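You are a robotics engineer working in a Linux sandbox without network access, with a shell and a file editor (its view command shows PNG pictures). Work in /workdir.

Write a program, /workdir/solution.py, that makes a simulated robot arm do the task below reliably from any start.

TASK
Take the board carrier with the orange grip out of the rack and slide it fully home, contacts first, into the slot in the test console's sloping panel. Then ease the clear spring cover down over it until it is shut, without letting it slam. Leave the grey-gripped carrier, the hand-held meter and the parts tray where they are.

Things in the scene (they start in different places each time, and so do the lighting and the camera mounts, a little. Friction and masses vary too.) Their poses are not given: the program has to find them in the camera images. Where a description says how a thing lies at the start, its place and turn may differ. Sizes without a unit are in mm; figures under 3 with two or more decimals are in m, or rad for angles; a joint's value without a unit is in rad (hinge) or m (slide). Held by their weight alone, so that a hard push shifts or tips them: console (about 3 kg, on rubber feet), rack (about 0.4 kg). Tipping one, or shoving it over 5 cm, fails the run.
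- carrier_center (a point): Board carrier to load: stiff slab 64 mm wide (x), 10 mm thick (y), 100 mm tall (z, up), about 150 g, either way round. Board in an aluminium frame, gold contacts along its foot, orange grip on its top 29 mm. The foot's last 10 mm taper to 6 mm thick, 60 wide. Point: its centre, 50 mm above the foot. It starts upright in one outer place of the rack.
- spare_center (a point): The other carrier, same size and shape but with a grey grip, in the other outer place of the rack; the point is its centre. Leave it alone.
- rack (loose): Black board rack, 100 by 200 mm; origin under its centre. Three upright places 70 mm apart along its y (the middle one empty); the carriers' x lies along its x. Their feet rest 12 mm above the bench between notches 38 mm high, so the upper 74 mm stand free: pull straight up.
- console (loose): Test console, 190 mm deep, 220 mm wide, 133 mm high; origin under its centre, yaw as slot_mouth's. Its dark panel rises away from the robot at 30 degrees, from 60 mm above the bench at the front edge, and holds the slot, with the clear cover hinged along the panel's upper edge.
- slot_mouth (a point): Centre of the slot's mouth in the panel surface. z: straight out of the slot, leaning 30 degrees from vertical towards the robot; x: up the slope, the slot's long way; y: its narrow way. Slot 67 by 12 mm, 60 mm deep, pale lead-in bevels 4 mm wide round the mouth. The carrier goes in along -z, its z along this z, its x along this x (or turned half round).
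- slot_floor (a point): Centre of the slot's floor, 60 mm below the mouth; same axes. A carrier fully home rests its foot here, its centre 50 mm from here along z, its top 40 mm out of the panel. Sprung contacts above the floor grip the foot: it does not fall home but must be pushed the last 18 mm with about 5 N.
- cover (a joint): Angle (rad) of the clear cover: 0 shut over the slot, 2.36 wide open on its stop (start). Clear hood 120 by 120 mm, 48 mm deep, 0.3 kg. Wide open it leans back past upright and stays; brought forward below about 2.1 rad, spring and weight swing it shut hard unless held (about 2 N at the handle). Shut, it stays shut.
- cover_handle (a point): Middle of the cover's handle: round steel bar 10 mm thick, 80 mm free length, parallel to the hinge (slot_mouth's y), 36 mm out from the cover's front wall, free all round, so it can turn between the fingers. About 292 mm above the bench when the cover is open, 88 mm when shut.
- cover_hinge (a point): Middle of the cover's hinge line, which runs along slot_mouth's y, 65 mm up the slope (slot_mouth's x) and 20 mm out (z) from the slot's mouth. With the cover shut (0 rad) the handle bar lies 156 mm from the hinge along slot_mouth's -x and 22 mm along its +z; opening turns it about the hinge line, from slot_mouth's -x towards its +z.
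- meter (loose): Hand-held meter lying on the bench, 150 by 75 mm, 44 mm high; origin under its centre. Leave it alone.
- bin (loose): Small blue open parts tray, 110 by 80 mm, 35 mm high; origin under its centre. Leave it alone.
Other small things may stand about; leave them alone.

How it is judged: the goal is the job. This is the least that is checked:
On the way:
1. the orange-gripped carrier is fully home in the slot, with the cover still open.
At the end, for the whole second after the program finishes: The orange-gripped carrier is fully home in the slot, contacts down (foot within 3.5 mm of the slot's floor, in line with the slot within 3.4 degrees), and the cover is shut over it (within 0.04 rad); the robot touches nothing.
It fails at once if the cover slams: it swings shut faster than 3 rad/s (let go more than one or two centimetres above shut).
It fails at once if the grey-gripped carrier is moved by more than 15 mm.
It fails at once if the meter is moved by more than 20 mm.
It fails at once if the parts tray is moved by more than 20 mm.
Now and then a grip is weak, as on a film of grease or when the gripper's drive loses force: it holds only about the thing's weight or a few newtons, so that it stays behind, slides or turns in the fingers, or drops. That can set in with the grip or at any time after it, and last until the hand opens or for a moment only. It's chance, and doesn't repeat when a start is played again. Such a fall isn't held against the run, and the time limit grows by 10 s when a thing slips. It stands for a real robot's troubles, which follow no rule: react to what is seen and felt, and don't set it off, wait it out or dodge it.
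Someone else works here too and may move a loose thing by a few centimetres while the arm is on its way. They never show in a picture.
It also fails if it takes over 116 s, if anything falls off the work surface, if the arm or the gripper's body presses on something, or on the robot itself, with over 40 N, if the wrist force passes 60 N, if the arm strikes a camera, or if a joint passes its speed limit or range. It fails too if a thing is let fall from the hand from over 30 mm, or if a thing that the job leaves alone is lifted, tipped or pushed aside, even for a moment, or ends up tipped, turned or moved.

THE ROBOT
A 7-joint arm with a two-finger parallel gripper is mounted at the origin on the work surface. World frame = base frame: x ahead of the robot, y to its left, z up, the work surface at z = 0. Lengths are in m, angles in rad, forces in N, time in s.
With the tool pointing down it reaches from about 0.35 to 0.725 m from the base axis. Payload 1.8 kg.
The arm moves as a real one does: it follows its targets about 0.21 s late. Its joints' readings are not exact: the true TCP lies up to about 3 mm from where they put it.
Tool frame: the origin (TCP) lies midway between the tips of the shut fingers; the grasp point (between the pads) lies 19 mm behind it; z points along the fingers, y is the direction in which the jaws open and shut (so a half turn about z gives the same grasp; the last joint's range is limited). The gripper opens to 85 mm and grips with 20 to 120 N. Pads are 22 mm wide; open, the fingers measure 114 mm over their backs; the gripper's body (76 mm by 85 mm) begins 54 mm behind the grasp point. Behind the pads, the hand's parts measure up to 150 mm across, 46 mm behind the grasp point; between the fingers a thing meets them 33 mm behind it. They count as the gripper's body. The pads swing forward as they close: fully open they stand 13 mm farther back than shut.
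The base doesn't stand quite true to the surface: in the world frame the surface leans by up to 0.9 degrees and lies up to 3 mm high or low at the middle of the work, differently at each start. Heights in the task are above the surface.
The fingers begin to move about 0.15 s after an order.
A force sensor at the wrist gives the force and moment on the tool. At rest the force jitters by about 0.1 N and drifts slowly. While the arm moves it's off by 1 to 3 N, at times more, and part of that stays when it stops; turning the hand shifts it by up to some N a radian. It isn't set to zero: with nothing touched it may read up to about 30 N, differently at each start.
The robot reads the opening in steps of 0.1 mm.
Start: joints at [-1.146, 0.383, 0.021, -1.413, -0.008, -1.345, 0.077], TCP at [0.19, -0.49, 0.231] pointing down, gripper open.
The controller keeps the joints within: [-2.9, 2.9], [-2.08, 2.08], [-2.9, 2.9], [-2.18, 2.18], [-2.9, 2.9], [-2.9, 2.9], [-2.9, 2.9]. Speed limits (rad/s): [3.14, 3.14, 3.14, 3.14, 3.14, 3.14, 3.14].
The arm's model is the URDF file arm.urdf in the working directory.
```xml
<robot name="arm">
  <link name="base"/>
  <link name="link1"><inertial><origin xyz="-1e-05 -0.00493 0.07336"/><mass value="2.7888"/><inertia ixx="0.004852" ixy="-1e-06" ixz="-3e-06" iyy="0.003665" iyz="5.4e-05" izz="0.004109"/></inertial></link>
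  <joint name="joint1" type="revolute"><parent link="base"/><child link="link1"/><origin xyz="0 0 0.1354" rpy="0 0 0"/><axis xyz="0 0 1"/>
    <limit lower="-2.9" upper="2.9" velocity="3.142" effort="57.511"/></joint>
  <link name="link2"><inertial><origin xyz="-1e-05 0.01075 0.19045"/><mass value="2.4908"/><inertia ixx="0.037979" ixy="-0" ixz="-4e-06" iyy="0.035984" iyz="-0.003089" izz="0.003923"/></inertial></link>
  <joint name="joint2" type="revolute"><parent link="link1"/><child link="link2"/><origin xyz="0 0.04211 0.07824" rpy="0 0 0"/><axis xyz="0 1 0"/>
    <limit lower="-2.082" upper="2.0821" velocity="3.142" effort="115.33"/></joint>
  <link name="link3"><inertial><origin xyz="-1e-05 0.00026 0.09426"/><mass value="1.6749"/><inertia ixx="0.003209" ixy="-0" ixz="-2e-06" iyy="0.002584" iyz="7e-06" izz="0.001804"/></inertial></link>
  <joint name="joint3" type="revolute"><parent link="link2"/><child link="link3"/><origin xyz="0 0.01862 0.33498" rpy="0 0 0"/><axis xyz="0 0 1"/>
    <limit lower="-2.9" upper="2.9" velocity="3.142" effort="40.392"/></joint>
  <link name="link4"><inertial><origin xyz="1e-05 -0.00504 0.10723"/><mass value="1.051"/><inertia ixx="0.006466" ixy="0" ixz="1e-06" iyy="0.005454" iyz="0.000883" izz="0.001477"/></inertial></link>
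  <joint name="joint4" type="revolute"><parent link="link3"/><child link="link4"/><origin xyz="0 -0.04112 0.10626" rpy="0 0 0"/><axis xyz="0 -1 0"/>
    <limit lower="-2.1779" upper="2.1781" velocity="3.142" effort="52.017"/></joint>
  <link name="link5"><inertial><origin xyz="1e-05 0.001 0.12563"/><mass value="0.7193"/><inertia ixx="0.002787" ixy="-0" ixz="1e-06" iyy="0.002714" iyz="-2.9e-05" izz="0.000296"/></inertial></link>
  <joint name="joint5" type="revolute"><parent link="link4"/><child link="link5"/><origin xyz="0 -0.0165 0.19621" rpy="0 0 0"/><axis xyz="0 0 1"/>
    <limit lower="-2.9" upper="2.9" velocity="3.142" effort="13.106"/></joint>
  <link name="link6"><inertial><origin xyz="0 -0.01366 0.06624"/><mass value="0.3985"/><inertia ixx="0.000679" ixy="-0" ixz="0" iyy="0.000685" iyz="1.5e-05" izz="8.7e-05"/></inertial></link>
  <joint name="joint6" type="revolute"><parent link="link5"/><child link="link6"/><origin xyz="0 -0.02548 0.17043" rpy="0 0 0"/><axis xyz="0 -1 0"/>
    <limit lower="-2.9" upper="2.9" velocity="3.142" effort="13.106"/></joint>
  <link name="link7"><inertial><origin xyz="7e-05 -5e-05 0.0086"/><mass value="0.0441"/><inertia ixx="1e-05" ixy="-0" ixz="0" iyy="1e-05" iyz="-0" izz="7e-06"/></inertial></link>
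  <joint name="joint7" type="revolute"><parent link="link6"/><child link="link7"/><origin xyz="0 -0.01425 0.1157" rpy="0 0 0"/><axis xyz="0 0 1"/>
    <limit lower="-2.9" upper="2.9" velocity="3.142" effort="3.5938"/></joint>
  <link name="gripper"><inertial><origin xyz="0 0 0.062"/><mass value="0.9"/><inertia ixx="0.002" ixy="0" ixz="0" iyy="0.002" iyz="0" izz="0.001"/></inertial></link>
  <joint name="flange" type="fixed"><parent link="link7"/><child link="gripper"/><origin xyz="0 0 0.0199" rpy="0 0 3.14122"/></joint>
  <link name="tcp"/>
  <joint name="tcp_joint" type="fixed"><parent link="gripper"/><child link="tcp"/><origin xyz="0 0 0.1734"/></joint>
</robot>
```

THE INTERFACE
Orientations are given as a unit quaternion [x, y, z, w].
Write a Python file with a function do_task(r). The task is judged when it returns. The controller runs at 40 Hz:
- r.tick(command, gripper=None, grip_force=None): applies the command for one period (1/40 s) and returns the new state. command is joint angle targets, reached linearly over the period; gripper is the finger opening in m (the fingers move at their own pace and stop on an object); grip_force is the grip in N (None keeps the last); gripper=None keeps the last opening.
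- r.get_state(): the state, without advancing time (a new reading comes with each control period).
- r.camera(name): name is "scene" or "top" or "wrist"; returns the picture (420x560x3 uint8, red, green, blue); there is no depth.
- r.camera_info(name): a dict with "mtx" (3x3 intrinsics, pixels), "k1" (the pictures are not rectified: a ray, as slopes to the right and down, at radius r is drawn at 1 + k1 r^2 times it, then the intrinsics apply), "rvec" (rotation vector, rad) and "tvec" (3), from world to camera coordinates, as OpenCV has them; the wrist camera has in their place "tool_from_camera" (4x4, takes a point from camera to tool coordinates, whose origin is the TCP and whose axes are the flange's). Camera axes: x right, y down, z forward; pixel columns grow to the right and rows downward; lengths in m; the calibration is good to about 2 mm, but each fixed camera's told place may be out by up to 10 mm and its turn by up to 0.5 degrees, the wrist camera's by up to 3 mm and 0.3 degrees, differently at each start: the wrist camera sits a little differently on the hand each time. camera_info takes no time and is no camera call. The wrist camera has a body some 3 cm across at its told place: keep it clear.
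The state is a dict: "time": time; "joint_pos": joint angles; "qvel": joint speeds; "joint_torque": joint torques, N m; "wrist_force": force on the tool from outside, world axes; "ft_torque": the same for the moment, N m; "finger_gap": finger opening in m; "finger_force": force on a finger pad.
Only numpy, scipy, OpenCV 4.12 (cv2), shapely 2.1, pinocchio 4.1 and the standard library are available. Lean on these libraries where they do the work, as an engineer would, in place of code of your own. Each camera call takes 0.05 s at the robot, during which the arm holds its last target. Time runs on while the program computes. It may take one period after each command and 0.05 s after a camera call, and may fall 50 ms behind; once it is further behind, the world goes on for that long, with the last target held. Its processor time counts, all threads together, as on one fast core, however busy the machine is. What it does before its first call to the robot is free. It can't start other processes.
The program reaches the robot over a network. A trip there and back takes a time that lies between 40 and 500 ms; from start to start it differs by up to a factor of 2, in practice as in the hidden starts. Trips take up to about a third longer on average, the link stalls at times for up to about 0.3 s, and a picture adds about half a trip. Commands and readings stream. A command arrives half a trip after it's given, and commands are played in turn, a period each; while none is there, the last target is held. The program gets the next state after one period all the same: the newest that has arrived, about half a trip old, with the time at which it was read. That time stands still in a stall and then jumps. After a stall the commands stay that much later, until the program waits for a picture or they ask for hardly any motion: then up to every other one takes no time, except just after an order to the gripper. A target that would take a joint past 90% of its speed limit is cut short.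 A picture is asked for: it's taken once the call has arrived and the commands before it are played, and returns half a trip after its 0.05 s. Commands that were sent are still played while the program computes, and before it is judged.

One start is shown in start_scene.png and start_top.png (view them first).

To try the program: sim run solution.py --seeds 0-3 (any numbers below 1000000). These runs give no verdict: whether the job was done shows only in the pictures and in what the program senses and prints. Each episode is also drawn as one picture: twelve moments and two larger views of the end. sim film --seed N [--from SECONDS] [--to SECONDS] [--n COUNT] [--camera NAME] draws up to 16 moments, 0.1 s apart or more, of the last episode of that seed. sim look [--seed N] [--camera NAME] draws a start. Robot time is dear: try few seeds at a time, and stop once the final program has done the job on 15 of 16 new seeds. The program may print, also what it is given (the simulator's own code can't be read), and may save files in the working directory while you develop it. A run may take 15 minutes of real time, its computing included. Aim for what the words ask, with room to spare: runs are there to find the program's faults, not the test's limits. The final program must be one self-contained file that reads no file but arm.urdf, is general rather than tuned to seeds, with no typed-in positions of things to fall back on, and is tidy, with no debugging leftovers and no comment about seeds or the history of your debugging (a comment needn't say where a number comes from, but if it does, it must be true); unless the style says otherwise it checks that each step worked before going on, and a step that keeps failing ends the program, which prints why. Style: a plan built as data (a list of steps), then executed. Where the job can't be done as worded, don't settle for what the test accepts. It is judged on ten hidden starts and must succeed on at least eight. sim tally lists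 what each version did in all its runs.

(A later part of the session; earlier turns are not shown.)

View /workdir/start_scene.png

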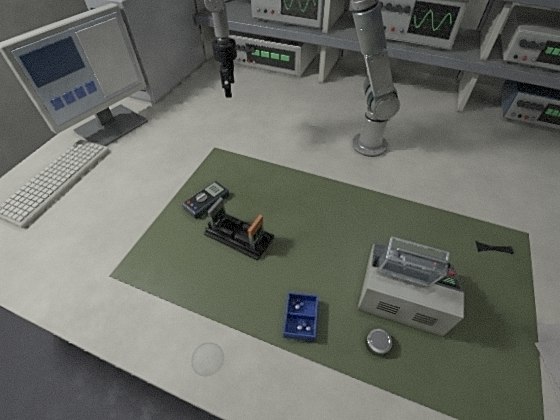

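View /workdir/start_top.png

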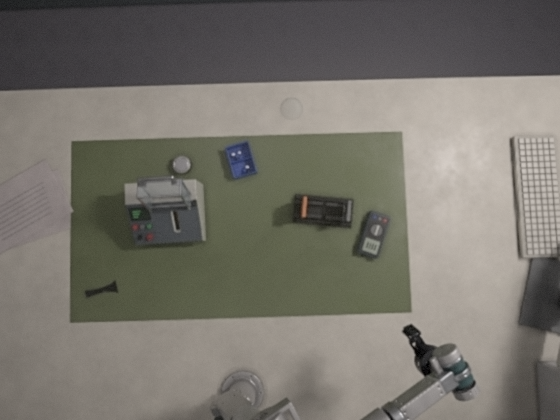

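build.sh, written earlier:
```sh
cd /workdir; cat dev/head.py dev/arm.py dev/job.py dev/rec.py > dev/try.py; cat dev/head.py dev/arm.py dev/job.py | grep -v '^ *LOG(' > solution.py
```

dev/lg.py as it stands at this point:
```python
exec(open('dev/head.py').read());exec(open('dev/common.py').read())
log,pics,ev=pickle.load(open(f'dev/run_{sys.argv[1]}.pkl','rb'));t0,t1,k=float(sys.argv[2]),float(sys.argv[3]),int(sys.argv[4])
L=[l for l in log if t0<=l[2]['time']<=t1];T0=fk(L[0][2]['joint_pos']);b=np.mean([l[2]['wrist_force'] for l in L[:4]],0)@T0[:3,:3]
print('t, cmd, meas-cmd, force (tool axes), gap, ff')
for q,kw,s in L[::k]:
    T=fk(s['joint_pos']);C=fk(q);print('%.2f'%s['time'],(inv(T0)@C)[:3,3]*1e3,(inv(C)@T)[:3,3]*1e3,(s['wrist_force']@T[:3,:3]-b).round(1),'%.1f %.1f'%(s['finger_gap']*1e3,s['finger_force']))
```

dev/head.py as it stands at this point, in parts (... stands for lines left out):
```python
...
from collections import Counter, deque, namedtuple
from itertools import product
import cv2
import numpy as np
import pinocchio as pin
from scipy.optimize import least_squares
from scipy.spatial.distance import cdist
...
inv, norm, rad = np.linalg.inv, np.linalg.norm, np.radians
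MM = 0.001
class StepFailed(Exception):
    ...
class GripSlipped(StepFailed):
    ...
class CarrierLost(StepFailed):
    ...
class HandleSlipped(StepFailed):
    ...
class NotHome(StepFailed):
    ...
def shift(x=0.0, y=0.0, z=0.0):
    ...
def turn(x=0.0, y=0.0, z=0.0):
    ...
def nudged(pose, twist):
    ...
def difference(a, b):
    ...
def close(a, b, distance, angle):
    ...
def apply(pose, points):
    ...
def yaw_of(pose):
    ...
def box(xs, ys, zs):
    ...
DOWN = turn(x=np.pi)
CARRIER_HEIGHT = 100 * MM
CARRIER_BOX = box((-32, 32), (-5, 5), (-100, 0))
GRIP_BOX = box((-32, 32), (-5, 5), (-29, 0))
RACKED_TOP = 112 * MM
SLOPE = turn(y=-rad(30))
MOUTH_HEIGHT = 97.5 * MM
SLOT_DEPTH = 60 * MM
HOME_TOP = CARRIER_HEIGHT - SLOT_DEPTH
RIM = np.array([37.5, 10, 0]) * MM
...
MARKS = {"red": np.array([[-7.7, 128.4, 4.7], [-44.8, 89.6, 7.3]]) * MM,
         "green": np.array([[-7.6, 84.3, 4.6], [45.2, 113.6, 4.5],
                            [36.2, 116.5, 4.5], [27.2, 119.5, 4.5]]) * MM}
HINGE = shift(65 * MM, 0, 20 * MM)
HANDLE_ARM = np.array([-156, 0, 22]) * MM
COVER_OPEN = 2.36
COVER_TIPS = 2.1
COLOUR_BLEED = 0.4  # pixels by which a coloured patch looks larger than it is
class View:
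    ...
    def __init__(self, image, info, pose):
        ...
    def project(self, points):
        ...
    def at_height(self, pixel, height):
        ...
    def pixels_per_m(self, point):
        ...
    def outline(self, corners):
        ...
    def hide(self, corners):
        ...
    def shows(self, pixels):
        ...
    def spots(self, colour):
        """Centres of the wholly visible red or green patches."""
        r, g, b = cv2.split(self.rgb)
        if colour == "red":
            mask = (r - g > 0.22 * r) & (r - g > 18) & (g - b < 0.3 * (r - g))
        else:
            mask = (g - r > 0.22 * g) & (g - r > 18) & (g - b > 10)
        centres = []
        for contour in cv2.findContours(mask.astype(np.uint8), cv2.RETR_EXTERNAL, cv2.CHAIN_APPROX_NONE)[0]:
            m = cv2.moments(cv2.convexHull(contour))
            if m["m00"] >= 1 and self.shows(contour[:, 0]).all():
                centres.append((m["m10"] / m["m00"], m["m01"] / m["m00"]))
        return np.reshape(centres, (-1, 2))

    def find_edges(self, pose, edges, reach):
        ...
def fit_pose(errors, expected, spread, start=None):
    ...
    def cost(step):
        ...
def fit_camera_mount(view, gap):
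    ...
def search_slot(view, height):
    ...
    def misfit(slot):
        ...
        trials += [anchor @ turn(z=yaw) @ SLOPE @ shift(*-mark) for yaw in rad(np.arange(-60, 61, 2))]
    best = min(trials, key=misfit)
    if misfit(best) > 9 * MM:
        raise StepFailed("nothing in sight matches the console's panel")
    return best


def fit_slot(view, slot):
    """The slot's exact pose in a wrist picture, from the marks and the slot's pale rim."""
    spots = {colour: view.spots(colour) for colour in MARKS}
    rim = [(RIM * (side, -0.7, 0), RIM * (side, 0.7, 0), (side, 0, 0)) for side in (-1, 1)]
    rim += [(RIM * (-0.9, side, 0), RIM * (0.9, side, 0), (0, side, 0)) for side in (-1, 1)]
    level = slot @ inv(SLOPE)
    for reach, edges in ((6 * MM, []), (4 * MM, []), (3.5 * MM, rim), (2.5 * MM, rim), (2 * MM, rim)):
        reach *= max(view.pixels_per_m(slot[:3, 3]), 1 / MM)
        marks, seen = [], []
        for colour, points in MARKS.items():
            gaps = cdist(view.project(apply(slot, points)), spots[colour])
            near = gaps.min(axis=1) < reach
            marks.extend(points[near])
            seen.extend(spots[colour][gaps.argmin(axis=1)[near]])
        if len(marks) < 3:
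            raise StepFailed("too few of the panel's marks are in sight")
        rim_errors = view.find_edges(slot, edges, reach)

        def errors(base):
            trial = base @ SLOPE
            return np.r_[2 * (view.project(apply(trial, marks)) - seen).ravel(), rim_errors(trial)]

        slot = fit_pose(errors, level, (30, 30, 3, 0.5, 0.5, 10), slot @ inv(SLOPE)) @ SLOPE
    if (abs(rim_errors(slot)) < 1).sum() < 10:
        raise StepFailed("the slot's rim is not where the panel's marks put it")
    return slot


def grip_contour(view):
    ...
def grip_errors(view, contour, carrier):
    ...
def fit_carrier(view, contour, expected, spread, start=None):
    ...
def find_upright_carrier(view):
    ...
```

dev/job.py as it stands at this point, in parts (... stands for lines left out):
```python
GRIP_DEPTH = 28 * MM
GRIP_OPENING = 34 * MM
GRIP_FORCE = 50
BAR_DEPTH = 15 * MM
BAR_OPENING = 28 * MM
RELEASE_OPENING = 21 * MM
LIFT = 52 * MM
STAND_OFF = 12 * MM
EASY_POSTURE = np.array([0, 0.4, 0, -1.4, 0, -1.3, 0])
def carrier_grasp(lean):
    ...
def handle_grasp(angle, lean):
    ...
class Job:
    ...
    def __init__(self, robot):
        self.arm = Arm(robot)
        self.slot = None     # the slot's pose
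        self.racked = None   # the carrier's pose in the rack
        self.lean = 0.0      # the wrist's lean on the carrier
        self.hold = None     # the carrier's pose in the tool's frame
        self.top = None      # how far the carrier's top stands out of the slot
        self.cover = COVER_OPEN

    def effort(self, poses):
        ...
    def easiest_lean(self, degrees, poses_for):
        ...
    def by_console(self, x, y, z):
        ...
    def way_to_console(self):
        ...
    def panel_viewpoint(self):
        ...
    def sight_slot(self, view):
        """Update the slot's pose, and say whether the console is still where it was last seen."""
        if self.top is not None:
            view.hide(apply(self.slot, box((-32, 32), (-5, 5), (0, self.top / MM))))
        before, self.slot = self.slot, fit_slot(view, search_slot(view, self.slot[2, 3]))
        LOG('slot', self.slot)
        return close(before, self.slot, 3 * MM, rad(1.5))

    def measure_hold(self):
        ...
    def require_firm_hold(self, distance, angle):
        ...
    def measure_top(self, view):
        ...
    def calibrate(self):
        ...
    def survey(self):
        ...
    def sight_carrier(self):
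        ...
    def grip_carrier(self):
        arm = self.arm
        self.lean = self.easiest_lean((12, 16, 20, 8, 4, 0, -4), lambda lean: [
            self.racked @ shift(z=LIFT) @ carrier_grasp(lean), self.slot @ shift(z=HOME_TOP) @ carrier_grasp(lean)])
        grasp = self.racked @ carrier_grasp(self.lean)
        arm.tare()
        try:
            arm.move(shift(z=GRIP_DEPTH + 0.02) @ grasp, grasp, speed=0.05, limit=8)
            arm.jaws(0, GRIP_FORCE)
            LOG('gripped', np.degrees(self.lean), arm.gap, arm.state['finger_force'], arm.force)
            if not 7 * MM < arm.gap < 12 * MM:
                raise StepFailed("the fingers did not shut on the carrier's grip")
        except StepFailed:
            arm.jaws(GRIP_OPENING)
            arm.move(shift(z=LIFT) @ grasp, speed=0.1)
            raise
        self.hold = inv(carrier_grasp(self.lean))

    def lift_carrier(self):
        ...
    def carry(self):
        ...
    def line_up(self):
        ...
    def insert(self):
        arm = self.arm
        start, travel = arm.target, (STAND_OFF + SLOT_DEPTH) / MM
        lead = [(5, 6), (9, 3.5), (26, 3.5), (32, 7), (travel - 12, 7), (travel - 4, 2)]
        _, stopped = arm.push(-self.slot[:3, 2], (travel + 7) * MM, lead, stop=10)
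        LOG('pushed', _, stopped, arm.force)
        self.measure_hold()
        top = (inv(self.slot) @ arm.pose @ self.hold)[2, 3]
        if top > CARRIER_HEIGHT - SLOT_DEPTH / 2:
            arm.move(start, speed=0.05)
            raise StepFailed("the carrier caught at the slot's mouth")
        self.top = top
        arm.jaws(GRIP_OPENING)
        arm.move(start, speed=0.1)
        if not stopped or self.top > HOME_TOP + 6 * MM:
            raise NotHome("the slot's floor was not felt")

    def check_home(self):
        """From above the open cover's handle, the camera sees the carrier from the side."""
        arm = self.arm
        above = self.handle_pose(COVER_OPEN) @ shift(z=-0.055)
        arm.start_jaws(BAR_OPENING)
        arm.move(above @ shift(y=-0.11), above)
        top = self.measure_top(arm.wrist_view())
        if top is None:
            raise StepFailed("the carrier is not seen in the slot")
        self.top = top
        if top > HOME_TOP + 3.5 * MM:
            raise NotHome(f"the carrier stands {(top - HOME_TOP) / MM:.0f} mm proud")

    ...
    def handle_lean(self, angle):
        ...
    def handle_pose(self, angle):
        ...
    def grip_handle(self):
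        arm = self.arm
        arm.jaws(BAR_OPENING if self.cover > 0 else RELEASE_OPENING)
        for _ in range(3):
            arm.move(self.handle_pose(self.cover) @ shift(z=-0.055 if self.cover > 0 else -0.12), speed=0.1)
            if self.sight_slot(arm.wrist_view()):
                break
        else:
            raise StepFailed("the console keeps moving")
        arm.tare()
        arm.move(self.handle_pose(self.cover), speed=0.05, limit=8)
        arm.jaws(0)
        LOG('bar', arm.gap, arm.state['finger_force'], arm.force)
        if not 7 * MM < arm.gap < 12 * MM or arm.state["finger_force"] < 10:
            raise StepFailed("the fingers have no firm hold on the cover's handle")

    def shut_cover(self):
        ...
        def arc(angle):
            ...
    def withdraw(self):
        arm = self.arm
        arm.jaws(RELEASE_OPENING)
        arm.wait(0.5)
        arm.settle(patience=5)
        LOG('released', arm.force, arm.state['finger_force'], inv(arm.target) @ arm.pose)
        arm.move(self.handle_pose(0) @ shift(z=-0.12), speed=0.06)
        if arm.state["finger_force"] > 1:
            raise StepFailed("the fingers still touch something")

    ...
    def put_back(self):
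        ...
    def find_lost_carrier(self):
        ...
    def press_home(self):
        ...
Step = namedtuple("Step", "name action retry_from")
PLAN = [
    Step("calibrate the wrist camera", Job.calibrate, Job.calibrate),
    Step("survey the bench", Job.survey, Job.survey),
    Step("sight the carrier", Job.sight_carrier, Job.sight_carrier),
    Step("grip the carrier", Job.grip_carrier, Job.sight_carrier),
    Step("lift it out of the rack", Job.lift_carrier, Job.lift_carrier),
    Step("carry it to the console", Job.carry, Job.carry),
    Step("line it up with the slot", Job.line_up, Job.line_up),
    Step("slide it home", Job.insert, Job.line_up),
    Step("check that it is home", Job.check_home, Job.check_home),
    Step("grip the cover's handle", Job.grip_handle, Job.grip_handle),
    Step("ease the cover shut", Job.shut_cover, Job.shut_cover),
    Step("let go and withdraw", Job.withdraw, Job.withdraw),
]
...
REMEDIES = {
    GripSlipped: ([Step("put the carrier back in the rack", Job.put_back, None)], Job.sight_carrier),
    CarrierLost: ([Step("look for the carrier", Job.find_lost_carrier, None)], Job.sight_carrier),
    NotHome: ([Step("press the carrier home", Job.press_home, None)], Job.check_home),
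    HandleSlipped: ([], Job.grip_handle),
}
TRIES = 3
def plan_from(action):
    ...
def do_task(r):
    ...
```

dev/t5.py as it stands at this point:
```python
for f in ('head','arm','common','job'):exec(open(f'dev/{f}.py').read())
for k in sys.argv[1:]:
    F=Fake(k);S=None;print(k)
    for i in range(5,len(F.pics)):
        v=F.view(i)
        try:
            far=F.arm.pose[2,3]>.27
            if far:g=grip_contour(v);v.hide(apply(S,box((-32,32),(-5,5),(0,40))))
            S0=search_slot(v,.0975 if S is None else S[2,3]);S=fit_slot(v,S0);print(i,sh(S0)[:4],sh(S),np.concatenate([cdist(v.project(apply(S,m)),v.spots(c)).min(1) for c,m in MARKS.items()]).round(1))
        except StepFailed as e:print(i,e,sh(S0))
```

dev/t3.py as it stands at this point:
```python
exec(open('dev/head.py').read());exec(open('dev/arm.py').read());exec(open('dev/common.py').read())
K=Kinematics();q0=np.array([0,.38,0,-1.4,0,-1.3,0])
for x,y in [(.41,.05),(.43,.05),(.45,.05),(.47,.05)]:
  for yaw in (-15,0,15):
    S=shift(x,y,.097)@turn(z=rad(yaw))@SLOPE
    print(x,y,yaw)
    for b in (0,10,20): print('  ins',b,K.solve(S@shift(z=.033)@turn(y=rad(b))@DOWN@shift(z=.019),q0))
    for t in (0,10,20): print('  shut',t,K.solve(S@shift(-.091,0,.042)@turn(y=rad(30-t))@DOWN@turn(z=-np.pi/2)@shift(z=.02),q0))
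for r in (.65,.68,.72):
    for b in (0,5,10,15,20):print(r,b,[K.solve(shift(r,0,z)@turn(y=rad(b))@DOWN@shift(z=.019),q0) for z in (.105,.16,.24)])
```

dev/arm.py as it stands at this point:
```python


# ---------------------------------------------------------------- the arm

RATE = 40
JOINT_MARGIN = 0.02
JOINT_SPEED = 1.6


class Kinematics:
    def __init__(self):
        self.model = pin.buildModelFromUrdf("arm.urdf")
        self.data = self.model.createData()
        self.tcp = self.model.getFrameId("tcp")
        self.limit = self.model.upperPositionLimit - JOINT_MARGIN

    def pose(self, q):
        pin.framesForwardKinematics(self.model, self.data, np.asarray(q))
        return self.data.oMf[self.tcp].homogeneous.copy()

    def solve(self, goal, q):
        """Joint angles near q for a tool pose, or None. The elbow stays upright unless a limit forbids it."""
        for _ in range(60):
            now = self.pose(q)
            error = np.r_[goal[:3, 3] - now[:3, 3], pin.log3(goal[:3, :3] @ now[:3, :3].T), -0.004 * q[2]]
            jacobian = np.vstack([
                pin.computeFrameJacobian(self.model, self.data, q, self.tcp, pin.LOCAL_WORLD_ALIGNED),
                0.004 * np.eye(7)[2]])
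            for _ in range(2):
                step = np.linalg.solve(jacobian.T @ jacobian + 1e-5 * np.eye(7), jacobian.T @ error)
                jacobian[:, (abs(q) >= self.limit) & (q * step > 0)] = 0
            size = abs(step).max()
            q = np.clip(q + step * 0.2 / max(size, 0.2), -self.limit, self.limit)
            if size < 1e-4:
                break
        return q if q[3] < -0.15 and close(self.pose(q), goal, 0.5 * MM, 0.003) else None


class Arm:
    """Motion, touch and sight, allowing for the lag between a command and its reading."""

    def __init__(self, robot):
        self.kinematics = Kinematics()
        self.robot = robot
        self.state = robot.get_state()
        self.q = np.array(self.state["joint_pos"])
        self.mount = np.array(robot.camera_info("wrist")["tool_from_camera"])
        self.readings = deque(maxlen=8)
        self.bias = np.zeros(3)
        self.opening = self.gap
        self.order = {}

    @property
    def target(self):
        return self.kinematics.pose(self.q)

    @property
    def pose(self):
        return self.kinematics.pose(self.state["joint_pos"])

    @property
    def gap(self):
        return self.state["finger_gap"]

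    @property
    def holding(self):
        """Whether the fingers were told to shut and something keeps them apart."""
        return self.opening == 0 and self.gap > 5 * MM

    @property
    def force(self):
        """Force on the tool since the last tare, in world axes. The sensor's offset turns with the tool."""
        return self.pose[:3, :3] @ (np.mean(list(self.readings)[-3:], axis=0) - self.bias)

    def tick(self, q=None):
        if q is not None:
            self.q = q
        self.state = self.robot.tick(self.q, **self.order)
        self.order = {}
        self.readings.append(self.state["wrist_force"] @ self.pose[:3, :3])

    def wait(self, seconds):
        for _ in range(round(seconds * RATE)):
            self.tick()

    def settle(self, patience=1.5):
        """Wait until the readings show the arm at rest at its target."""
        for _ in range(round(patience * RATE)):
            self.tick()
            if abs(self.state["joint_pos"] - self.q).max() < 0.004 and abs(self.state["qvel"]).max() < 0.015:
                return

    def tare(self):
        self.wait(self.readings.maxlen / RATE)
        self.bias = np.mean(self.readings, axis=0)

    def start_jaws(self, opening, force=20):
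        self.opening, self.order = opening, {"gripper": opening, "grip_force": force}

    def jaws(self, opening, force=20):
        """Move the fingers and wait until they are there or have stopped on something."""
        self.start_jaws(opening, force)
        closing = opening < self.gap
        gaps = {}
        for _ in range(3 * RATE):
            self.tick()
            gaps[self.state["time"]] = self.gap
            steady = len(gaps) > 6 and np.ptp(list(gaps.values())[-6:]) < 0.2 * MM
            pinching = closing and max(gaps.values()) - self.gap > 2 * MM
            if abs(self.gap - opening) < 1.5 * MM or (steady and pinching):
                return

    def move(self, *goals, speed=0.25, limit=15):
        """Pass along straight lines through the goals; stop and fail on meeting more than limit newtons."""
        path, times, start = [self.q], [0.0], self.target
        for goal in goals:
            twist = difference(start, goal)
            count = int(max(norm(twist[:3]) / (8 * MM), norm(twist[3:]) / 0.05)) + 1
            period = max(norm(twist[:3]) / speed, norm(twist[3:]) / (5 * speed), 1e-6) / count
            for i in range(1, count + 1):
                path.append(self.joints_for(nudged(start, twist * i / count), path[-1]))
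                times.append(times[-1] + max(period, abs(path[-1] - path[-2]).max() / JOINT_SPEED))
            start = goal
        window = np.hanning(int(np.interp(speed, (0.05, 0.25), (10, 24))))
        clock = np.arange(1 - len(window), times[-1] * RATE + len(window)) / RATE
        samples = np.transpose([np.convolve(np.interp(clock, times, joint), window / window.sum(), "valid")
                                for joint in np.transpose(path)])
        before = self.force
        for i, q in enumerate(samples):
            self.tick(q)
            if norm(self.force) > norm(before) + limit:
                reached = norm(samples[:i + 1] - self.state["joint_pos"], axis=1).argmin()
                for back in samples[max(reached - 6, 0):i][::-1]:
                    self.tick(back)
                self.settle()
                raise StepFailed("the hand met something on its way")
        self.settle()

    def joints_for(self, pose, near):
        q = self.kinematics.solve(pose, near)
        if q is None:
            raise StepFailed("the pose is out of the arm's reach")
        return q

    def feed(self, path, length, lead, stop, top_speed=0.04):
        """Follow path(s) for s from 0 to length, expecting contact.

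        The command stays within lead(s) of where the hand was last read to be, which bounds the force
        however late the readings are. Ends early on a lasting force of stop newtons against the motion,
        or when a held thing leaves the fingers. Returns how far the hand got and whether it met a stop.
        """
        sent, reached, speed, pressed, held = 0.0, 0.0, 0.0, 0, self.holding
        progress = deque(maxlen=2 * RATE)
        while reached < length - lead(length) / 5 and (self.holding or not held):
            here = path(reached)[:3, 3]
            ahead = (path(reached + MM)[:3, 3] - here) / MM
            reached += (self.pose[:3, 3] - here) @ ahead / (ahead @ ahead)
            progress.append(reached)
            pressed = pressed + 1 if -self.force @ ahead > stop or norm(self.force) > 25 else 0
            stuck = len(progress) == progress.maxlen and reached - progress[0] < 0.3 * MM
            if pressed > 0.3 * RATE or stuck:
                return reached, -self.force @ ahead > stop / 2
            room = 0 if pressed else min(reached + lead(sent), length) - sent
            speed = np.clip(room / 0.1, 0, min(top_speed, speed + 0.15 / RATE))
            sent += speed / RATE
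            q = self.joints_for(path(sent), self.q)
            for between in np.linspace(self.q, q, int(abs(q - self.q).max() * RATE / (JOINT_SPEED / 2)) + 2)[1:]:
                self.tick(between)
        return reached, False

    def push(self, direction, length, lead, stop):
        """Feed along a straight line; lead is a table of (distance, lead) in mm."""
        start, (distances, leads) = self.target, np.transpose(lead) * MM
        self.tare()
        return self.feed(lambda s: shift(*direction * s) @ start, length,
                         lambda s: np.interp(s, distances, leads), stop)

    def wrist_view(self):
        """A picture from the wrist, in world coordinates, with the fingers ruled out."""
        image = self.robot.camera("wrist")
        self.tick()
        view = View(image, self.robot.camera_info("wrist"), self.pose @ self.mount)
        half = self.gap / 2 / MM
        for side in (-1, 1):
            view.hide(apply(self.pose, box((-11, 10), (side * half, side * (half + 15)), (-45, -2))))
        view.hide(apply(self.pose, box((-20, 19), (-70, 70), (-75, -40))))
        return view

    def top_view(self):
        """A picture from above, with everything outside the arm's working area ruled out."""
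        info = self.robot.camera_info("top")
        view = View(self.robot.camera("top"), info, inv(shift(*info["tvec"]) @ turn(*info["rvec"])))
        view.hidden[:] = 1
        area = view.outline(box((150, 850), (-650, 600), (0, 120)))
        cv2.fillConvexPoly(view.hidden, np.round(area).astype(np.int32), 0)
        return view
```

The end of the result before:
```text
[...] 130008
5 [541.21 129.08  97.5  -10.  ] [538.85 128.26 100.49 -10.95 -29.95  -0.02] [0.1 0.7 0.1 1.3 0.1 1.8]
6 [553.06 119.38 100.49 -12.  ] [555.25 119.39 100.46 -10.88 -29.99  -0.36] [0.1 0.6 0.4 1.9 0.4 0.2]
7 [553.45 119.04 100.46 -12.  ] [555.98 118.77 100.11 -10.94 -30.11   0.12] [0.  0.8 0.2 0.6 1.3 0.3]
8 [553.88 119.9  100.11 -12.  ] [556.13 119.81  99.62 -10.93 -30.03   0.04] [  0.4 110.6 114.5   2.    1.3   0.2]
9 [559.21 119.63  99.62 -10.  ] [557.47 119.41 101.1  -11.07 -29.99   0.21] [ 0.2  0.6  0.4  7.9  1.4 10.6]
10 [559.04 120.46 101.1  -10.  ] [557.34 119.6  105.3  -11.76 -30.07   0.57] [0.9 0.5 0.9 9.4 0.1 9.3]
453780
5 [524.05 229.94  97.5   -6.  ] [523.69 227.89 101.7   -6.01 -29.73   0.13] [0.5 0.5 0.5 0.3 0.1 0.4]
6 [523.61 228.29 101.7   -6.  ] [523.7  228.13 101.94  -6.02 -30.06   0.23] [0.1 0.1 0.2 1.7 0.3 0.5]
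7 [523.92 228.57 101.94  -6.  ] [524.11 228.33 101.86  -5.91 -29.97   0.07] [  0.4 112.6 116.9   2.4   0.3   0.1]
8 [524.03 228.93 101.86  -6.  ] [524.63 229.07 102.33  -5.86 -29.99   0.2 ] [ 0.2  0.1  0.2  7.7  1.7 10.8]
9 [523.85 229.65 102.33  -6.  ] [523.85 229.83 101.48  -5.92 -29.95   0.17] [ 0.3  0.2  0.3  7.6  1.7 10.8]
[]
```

```bash
cd /workdir; python3 - <<'E'
exec(open('dev/sub.py').read())
sub('dev/head.py',("(g - b > 10)\n","(g - b > 10)\n            mask &= g > 0.72 * cv2.dilate(g * mask, np.ones((7, 7)))  # parts the display's bars\n"),
("def fit_slot(view, slot):","def fit_slot(view, slot, spread):"),("(30, 30, 3, 0.5, 0.5, 10)","spread"),
('''    if (abs(rim_errors(slot)) < 1).sum() < 10:
        raise StepFailed("the slot's rim is not where the panel's marks put it")''','''    if len(marks) < 5 and (abs(rim_errors(slot)) < 1).sum() < 10:
        raise StepFailed("too little of the panel's marks and the slot's rim is in sight")'''))
sub('dev/job.py',("        before, self.slot = self.slot, fit_slot(view, search_slot(view, self.slot[2, 3]))","        before, self.slot = self.slot, fit_slot(view, search_slot(view, self.slot[2, 3]), self.slot_spread)\n        self.slot_spread = (30, 30, 0.5, 0.15, 0.15, 10)  # from now on it can only slide on the bench"),
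("        self.racked = None ","        self.slot_spread = (30, 30, 4, 0.5, 0.5, 10)\n        self.racked = None "))
sub('dev/t5.py',("fit_slot(v,S0)","fit_slot(v,S0,(30,30,4,.5,.5,10) if S is None else (30,30,.5,.15,.15,10))"))
import pickle,numpy as np
log,_,_=pickle.load(open('dev/run_156091.pkl','rb'))
t=np.array([l[2]['time'] for l in log]);q=np.array([l[0] for l in log]);v=abs(np.diff(q,axis=0))*40
print(v.max(0),t[v.argmax(0)]);vv=abs(np.array([l[2]['qvel'] for l in log]));print(vv.max(0),t[vv.argmax(0)]);print(np.unique(t[1:][np.diff(t)==0],return_counts=True))
E
python3 dev/t5.py 770241 156091 130008 453780
```

```text
[1.40873326 0.85898051 1.31165164 0.74121949 0.65613004 0.5734464
 1.35877434] [42.45   11.3917 42.45   32.8833 43.3    11.3667 31.6583]
[1.22054205 0.77948719 1.17915582 0.68476515 0.82260812 0.48814709
 1.33787817] [47.85   11.7917 47.825  33.2583 72.4917 11.7417 32.3833]
(array([ 0.    , 43.3583]), array([2, 8]))
770241
5 [559.45 220.24  97.5    2.  ] [558.38 220.7   97.48   1.76 -30.72  -0.31] [0.3 0.7 0.8 0.3 0.1 0.2]
6 [559.63 219.93  97.48   2.  ] [558.54 220.49  96.66   1.59 -30.05  -0.14] [0.2 1.3 0.8 0.9 1.3 1.2]
7 [560.15 220.48  96.66   2.  ] [558.6  220.8   96.44   1.65 -30.05  -0.1 ] [  1.3 112.9 116.5   0.6   0.    0.1]
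8 [560.06 221.51  96.44   2.  ] [559.06 221.44  96.4    1.8  -30.03  -0.02] [0.6 1.1 0.5 0.3 0.5 0.1]
9 [559.68 221.88  96.4    2.  ] [558.69 221.78  96.44   1.76 -30.03  -0.02] [0.5 1.1 0.4 0.3 1.  0.3]
10 [559.83 221.3   96.44   2.  ] [558.42 220.94  96.56   1.5  -30.05  -0.  ] [0.4 0.9 0.8 0.2 0.1 1.2]
11 [559.65 221.27  96.56   2.  ] [558.34 221.19  96.53   1.53 -30.04  -0.01] [0.3 1.3 0.6 0.4 0.3 0.1]
12 [559.57 221.46  96.53   2.  ] [558.51 221.38  96.5    1.65 -30.04  -0.01] [0.3 1.  0.5 0.1 0.3 0.6]
13 [559.5  221.72  96.5    2.  ] [558.53 221.65  96.59   1.76 -30.04  -0.01] [0.5 1.  0.4 0.3 0.4 0.3]
14 [559.79 221.59  96.59   2.  ] [558.3  221.27  96.7    1.49 -30.06  -0.01] [0.5 1.3 0.6 0.9 0.4 0.5]
156091
5 [436.28  92.79  97.5   -8.  ] [436.94  91.   101.63  -7.49 -30.29   0.  ] [0.1 0.8 0.8 0.1 0.2 0.7]
6 [436.21  90.8  101.63  -8.  ] [437.4   90.86 101.53  -7.38 -30.08  -0.03] [0.3 1.2 0.6 1.  0.7 0.2]
7 [436.84  91.12 101.53  -8.  ] [437.96  91.02 101.37  -7.28 -30.    -0.05] [  1.  113.8 120.3  20.5   0.3   0.1]
8 [437.02  90.6  101.37  -8.  ] [437.5   90.54 101.32  -7.66 -30.05  -0.03] [0.3 1.  0.3 0.8 0.2 0. ]
9 [436.9   91.02 101.32  -8.  ] [437.6   91.   101.32  -7.59 -30.05  -0.03] [0.2 1.3 0.4 0.1 0.7 0.1]
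10 [440.43  93.43 101.32  -8.  ] [439.65  93.3  101.35  -8.25 -30.05  -0.02] [0.3 0.8 0.4 0.1 0.2 0.3]
11 [440.35  93.3  101.35  -8.  ] [439.61  93.33 101.41  -8.25 -30.04  -0.03] [0.2 1.1 0.3 0.4 0.9 0.3]
130008
5 [536.75 129.63  97.5  -12.  ] [538.71 128.35 100.97 -10.9  -29.96  -0.21] [0.1 0.8 1.1 1.6 0.2 0.5]
6 [552.96 119.18 100.97 -12.  ] [555.32 119.35 100.35 -10.92 -30.    -0.13] [0.2 0.7 1.7 0.6 0.7 0. ]
7 [553.46 119.09 100.35 -12.  ] [555.9  118.77 100.06 -10.94 -29.99  -0.  ] [0.2 0.8 1.9 0.6 0.5 0.6]
8 [553.88 119.94 100.06 -12.  ] [556.09 119.75  99.93 -10.81 -30.    -0.02] [  0.9 110.9  13.1   1.2   0.9   0.1]
9 [554.79 120.12  99.93 -12.  ] [557.38 119.56 100.14 -10.87 -30.02   0.02] [0.2 0.6 1.7 0.4 0.9 0.2]
10 [558.89 120.64 100.14 -10.  ] [557.21 120.68 100.28 -10.78 -30.01   0.02] [0.1 0.4 0.4 0.1 1.  0.3]
453780
5 [524.05 229.94  97.5   -6.  ] [523.63 227.9  101.92  -5.97 -29.79   0.06] [0.4 0.5 2.  0.6 0.6 0.1]
6 [523.46 228.37 101.92  -6.  ] [523.63 228.15 102.01  -5.97 -30.     0.05] [0.2 0.1 2.2 0.5 0.1 0.5]
7 [523.93 228.52 102.01  -6.  ] [524.1  228.3  101.83  -5.85 -30.    -0.03] [  0.8 112.7 116.7   1.7   0.1   0.1]
8 [524.02 228.93 101.83  -6.  ] [524.22 228.96 101.76  -5.96 -29.97   0.04] [0.5 0.1 2.1 0.1 0.1 0.8]
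9 [523.22 229.87 101.76  -6.  ] [524.18 229.9  101.84  -5.7  -29.99   0.01] [0.3 0.1 2.1 0.2 0.8 0.2]
```

```bash
cd /workdir; python3 - <<'E'
exec(open('dev/sub.py').read())
sub('dev/head.py',("            mask &= g > 0.72 * cv2.dilate(g * mask, np.ones((7, 7)))  # parts the display's bars\n","            glow = cv2.dilate(g * mask, np.ones((7, 7)))\n            mask &= (glow < 185) | (g > 0.72 * glow)  # keeps the display's bright bars apart\n"))
import pickle,numpy as np
np.set_printoptions(precision=2,suppress=True,linewidth=200)
log,_,_=pickle.load(open('dev/run_156091.pkl','rb'))
for q,k,s in log:
    if 72.35<s['time']<72.7 or 43.2<s['time']<44.1: print('%.3f'%s['time'],s['qvel'],s['wrist_force'],s['finger_gap'],round(s['finger_force'],1))
E
python3 dev/t5.py 130008 453780
```

```text
43.225 [ 1.05  0.31 -1.08 -0.01  0.2   0.29 -0.11] [ -2.89 -12.27  -1.82] 0.008968 20.8
43.250 [ 1.02  0.32 -1.06  0.01  0.26  0.27 -0.13] [ -2.23 -12.83  -1.28] 0.008968 20.7
43.275 [ 0.98  0.33 -1.03  0.    0.27  0.29 -0.18] [ -2.95 -13.3   -1.63] 0.008968 20.8
43.300 [ 0.94  0.35 -1.01  0.    0.3   0.29 -0.21] [ -2.64 -13.41  -0.95] 0.008968 20.7
43.325 [ 0.9   0.36 -0.98 -0.    0.33  0.3  -0.25] [ -2.95 -13.25  -1.09] 0.008968 20.7
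43.350 [ 0.86  0.37 -0.95  0.    0.36  0.3  -0.28] [ -3.22 -13.23  -1.34] 0.008968 20.6
43.358 [ 0.85  0.37 -0.94 -0.    0.37  0.3  -0.29] [ -3.08 -12.42  -1.01] 0.008968 20.7
43.358 [ 0.85  0.37 -0.94 -0.    0.37  0.3  -0.29] [ -3.08 -12.42  -1.01] 0.008968 20.7
43.358 [ 0.85  0.37 -0.94 -0.    0.37  0.3  -0.29] [ -3.08 -12.42  -1.01] 0.008968 20.7
43.358 [ 0.85  0.37 -0.94 -0.    0.37  0.3  -0.29] [ -3.08 -12.42  -1.01] 0.008968 20.7
43.358 [ 0.85  0.37 -0.94 -0.    0.37  0.3  -0.29] [ -3.08 -12.42  -1.01] 0.008968 20.7
43.358 [ 0.85  0.37 -0.94 -0.    0.37  0.3  -0.29] [ -3.08 -12.42  -1.01] 0.008968 20.7
43.358 [ 0.85  0.37 -0.94 -0.    0.37  0.3  -0.29] [ -3.08 -12.42  -1.01] 0.008968 20.7
43.358 [ 0.85  0.37 -0.94 -0.    0.37  0.3  -0.29] [ -3.08 -12.42  -1.01] 0.008968 20.7
43.358 [ 0.85  0.37 -0.94 -0.    0.37  0.3  -0.29] [ -3.08 -12.42  -1.01] 0.008968 20.7
43.600 [ 0.3   0.29 -0.43  0.    0.4   0.18 -0.35] [ -1.81 -12.53  -2.03] 0.008968 20.4
43.625 [ 0.25  0.24 -0.35 -0.    0.33  0.15 -0.3 ] [ -2.55 -12.47  -1.45] 0.008968 20.4
43.650 [ 0.2   0.2  -0.28 -0.    0.28  0.13 -0.25] [ -1.27 -12.39  -2.49] 0.008968 20.4
43.675 [ 0.16  0.16 -0.23 -0.    0.23  0.1  -0.2 ] [ -2.09 -11.78  -2.1 ] 0.008968 20.4
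43.700 [ 0.13  0.13 -0.18 -0.    0.18  0.08 -0.16] [ -1.71 -11.88  -1.42] 0.008968 20.4
43.725 [ 0.1   0.1  -0.15 -0.    0.15  0.06 -0.13] [ -2.   -11.81  -1.1 ] 0.008968 20.4
43.750 [ 0.08  0.08 -0.11 -0.    0.12  0.05 -0.11] [ -2.01 -11.81  -0.66] 0.008968 20.4
43.775 [ 0.08  0.07 -0.12  0.    0.13  0.05 -0.12] [ -1.86 -11.94  -0.24] 0.008968 20.4
43.800 [ 0.08  0.11 -0.14 -0.    0.19  0.07 -0.18] [ -2.44 -11.89   0.23] 0.008968 20.4
43.825 [ 0.08  0.16 -0.16 -0.    0.24  0.09 -0.24] [ -2.32 -12.09  -0.23] 0.008968 20.4
43.850 [ 0.08  0.19 -0.18 -0.    0.3   0.12 -0.3 ] [ -2.55 -12.59   0.06] 0.008968 20.4
43.875 [ 0.08  0.23 -0.2   0.    0.36  0.13 -0.36] [ -2.92 -12.43  -0.29] 0.008968 20.4
43.900 [ 0.07  0.27 -0.22 -0.    0.41  0.16 -0.4 ] [ -2.   -12.92  -1.13] 0.008968 20.4
43.925 [ 0.06  0.29 -0.22 -0.    0.45  0.16 -0.45] [ -2.2  -12.64  -0.78] 0.008968 20.4
43.950 [ 0.05  0.31 -0.22  0.    0.48  0.17 -0.47] [ -2.16 -11.93  -0.72] 0.008968 20.3
43.975 [ 0.04  0.31 -0.2  -0.    0.49  0.17 -0.47] [ -2.35 -12.04  -0.79] 0.008968 20.2
44.000 [ 0.03  0.3  -0.19  0.01  0.47  0.16 -0.46] [ -2.26 -11.69  -0.55] 0.008968 20.3
44.025 [ 0.02  0.28 -0.17 -0.    0.44  0.16 -0.44] [ -1.97 -12.06  -1.89] 0.008968 20.3
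44.050 [ 0.01  0.25 -0.15  0.    0.4   0.13 -0.4 ] [ -2.08 -11.84  -0.7 ] 0.008968 20.3
44.075 [ 0.01  0.23 -0.13  0.    0.37  0.12 -0.36] [ -1.01 -12.2   -0.39] 0.008968 20.2
72.367 [-0. -0.  0.  0.  0. -0. -0.] [ -5.59 -10.18   5.58] 0.008968 21.7
72.392 [ 0.  0. -0.  0.  0. -0. -0.] [ -5.64 -10.08   5.78] 0.008968 21.7
72.417 [-0. -0. -0. -0. -0.  0. -0.] [-5.37 -9.97  5.7 ] 0.008968 21.7
72.442 [-0.01  0.    0.   -0.    0.07 -0.01  0.02] [ -5.18 -10.34   5.19] 0.009557999999999999 9.3
72.467 [ 0.   -0.01  0.12  0.    0.77 -0.05  0.03] [-2.7 -8.7  0.6] 0.012508 0.0
72.492 [ 0.07  0.01  0.44  0.01 -0.82 -0.09 -0.78] [ -4.92 -11.26   0.26] 0.016166 0.8
72.517 [ 0.14 -0.04  0.14 -0.03  0.54  0.13  0.78] [-5.49 -4.01 -1.74] 0.019587999999999998 0.0
72.542 [ 0.06 -0.02 -0.06  0.06 -0.21 -0.22 -0.48] [-5.16 -4.73 -1.91] 0.020768 0.9
72.567 [-0.09  0.02 -0.01 -0.05 -0.27  0.    0.69] [-3.93 -3.31 -1.61] 0.021004 0.0
72.592 [-0.1   0.   -0.02 -0.02 -0.12  0.03 -0.49] [-5.94 -6.72 -1.57] 0.021004 0.0
72.617 [-0.03 -0.01 -0.09  0.01  0.09  0.08  0.22] [-4.68 -4.87 -1.77] 0.021004 0.0
72.642 [ 0.05  0.01 -0.05 -0.02 -0.2   0.03 -0.09] [-3.95 -7.33  0.3 ] 0.021004 0.0
72.667 [-0.03 -0.   -0.    0.    0.27  0.01 -0.19] [-4.19 -5.46 -0.11] 0.021004 0.0
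72.692 [ 0.02  0.01 -0.01 -0.01 -0.09 -0.02  0.02] [-5.26 -4.   -0.95] 0.021004 0.0
130008
5 [541.21 129.08  97.5  -10.  ] [538.83 128.28 100.66 -10.9  -29.97  -0.08] [0.  0.7 0.2 1.4 0.3 0.5]
6 [553.02 119.31 100.66 -12.  ] [555.34 119.35 100.24 -10.93 -30.    -0.1 ] [0.2 0.6 0.6 0.5 0.7 0.1]
7 [553.48 119.14 100.24 -12.  ] [555.91 118.78 100.03 -10.95 -29.99   0.  ] [0.2 0.8 0.3 0.6 0.5 0.6]
8 [553.87 119.96 100.03 -12.  ] [556.1  119.76  99.91 -10.81 -30.    -0.02] [  0.9 110.9 114.6   1.2   0.9   0.1]
9 [559.25 119.58  99.91 -10.  ] [557.29 119.61 100.09 -10.91 -30.02   0.01] [0.2 0.6 0.3 0.4 1.  0.2]
10 [558.89 120.65 100.09 -10.  ] [557.34 120.63 100.21 -10.73 -30.02   0.02] [0.2 0.4 0.1 0.1 1.  0.3]
453780
5 [524.05 229.94  97.5   -6.  ] [523.63 227.9  101.92  -5.97 -29.79   0.06] [0.4 0.5 2.  0.6 0.6 0.1]
6 [523.46 228.37 101.92  -6.  ] [523.63 228.15 102.01  -5.97 -30.     0.05] [0.2 0.1 2.2 0.5 0.1 0.5]
7 [523.93 228.52 102.01  -6.  ] [524.1  228.3  101.83  -5.85 -30.    -0.03] [  0.8 112.7 116.7   1.7   0.1   0.1]
8 [524.02 228.93 101.83  -6.  ] [524.16 229.01 101.78  -5.99 -29.97   0.04] [0.5 0.1 0.2 0.2 0.2 0.8]
9 [523.7  229.69 101.78  -6.  ] [524.07 229.91 101.85  -5.74 -29.99   0.01] [0.3 0.1 0.2 0.2 0.8 0.2]
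```

```bash
cd /workdir; python3 - <<'E'
exec(open('dev/sub.py').read())
sub('dev/arm.py',("    def move(self,",'''    def release(self, opening):
        """Open gradually, so that a hand under load slides free instead of springing free."""
        for gap in np.arange(self.gap - MM, 11 * MM, 0.08 * MM) if self.holding else ():
            self.start_jaws(gap)
            self.tick()
        for gap in np.arange(self.opening, opening, 0.5 * MM):
            self.start_jaws(gap)
            self.tick()
        self.jaws(opening)
        self.settle(patience=4)

    def move(self,'''))
sub('dev/job.py',("        self.top = top\n        arm.jaws(GRIP_OPENING)","        self.top = top\n        arm.release(RELEASE_OPENING)"),
("        arm.jaws(RELEASE_OPENING)\n        arm.wait(0.5)\n        arm.settle(patience=5)\n","        arm.release(RELEASE_OPENING)\n"),
("arm.jaws(BAR_OPENING if","arm.release(BAR_OPENING if"),
("        arm.jaws(GRIP_OPENING)\n        arm.move(shift(z=LIFT) @ arm.target","        arm.release(GRIP_OPENING)\n        arm.move(shift(z=LIFT) @ arm.target"))
E
sh dev/build.sh; sim run dev/try.py --seeds 3,4,6,7 | grep -v -e ' slot \[' -e ' carrier \['
```

```text
seed 3: ran (60.25 s, 0.33 s of it while the program computed)
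  peaks (forces smoothed over 0.04 s; joint_speed as a share of its limit): {'wrist_N': 12.85, 'joint_speed': 0.45}; upsets: ['console was moved 25 mm at 21.1 s']
  printed:
    key 770241
    0.7 #1 survey [569.3 194.2  97.5   0.  -30.    0. ] [ 551.3 -187.6  116.6  -17.1    0.     0. ]
    8.7 #3 gripped 12.0 0.0091 53.0333 [-0.08  0.24  1.4 ]
    Could not lift it out of the rack: the carrier is not in the fingers.
    17.4 #6 gripped 12.0 0.0091 53.0711 [ 0.42 -0.2   1.22]
    19.0 #7 hold [-1.3  0.  -0.8  0.  -1.5 -0. ] 0.9 0.0091 52.7166
    22.6 #8 hold [-0.7 -0.  -0.6 -0.  -0.6  0. ] 0.9839 0.0091 52.7381
    24.4 #9 hold [-0.9 -0.  -0.6 -0.  -0.2  0. ] 0.9835 0.0091 52.7424
    33.4 #9 pushed 0.0744 True [-7.73 -2.34 11.05]
    33.8 #10 hold [-1.5 -0.3 -1.3 -0.  -1.1 -0. ] 0.9917 0.0091 54.7394
    40.2 #11 top [-0.9 -0.4 39.6  0.4 -1.4 -0.2] 1.0
    43.5 #12 bar 0.009 22.6909 [-1.52 -0.85 -0.3 ]
    54.2 #12 shut -0.037 True [20. 15.] [-4.6  -1.17  8.18] 0.009 22.256
    56.0 #12 released [-0.98  6.91  0.03] 0.0 [ 0.8 -0.6  0.3  0.   0.1  0.1]
    Done: the carrier is home and the cover is shut.
seed 4: ran (52.43 s, 0.41 s of it while the program computed)
  peaks (forces smoothed over 0.04 s; joint_speed as a share of its limit): {'wrist_N': 13.88, 'joint_speed': 0.46}
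  printed:
    key 581328
    0.8 #1 survey [561.6  66.   97.5 -12.  -30.    0. ] [ 447.1 -277.3  114.8  -11.5    0.     0. ]
    8.2 #3 gripped 12.0 0.0092 53.2987 [ 1.01 -0.07  0.29]
    9.9 #4 hold [-0.5  0.1  1.1  0.   0.3  0. ] 1.0 0.0092 52.9406
    13.6 #5 hold [-1.9 -0.2 -1.4 -0.  -1.5 -0. ] 0.7652 0.0092 52.9248
    15.6 #6 hold [-1.2 -0.1 -0.2 -0.  -0.8 -0. ] 0.9685 0.0092 52.9331
    25.4 #6 pushed 0.0766 True [-8.91 -0.43 11.3 ]
    25.7 #7 hold [-1.  -0.3  0.3 -0.  -0.9 -0.1] 0.7913 0.0092 55.0342
    32.2 #8 top [-2.  -0.1 39.9  1.1 -0.7 -1.4] 0.9633
    35.9 #9 bar 0.009 22.8996 [1.02 0.02 1.59]
    46.3 #9 shut -0.0094 True [20. 10.] [-4.52 -0.25  7.2 ] 0.009 22.669
    48.2 #9 released [-0.25  8.08 -0.18] 0.0 [ 1.8 -1.2  0.4 -0.   0.1  0.1]
    Done: the carrier is home and the cover is shut.
seed 6: ran (57.83 s, 0.31 s of it while the program computed)
  peaks (forces smoothed over 0.04 s; joint_speed as a share of its limit): {'wrist_N': 14.4, 'joint_speed': 0.47}
  printed:
    key 707785
    0.8 #1 survey [535.7 202.9  97.5  -2.  -30.   -0. ] [ 562.3 -110.6  116.6   -8.4    0.     0. ]
    9.2 #3 gripped 12.0 0.0092 53.2993 [-0.48  0.07 -0.1 ]
    10.9 #4 hold [-0.7 -0.   1.4 -0.  -1.3 -0. ] 1.0 0.0092 53.0048
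    14.4 #5 hold [-1.  -0.2  0.1 -0.  -0.6 -0. ] 0.8991 0.0092 52.9756
    16.3 #6 hold [-0.7 -0.2  0.7 -0.   0.1 -0. ] 0.9549 0.0092 52.9802
    26.9 #6 pushed 0.0756 True [-8.77 -1.26 11.56]
    27.2 #7 hold [-0.7 -0.2  1.  -0.  -0.4 -0. ] 0.8349 0.0092 55.2057
    33.9 #8 top [-1.4 -0.4 39.3  0.9 -0.9 -1.3] 1.0
    37.6 #9 bar 0.0089 22.9596 [0.69 0.07 0.89]
    47.7 #9 shut -0.0301 True [20. 10.] [-4.51 -2.58  7.97] 0.0089 24.5056
    53.5 #9 released [-0.27  3.77  0.  ] 0.0 [-0.  -1.   0.4  0.3  0.   0.2]
    Done: the carrier is home and the cover is shut.
seed 7: ran (59.33 s, 0.41 s of it while the program computed)
  peaks (forces smoothed over 0.04 s; joint_speed as a share of its limit): {'wrist_N': 16.41, 'joint_speed': 0.44}
  printed:
    key 156091
    0.8 #1 survey [443.   90.7  97.5  -6.  -30.   -0. ] [ 513.8 -254.6  114.3    8.2    0.     0. ]
    9.2 #3 gripped 20.0 0.0092 53.214 [ 0.84  0.28 -0.5 ]
    11.0 #4 hold [-1.3 -0.3 -0.  -0.   0.7 -0. ] 0.9231 0.0092 52.8596
    14.9 #5 hold [-0.5 -0.1  1.4  0.   0.7 -0. ] 1.0 0.0092 52.8593
    16.8 #6 hold [0.4 0.  2.5 0.  1.1 0. ] 1.0 0.0092 52.8565
    26.7 #6 pushed 0.075 True [-11.23   0.76  12.71]
    27.1 #7 hold [-0.7 -0.2  1.1  0.  -0.  -0. ] 0.8824 0.0092 55.161
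    33.7 #8 top [ 0.9 -1.2 38.   1.3 -1.3 -0.3] 1.0
    37.6 #9 bar 0.009 22.6315 [-0.48  0.22  0.06]
    49.0 #9 shut -0.0193 True [12. 10.] [-2.39  1.22  8.72] 0.009 22.0624
    54.8 #9 released [0.06 6.21 0.52] 0.0 [ 2.1 -3.5  0.4  1.   0.4  0.6]
    Done: the carrier is home and the cover is shut.
seed 3 drawn, picture: /workdir/pics/film_27_3.png
seed 4 drawn, picture: /workdir/pics/film_27_4.png
seed 6 drawn, picture: /workdir/pics/film_27_6.png
seed 7 drawn, picture: /workdir/pics/film_27_7.png
4 run
```

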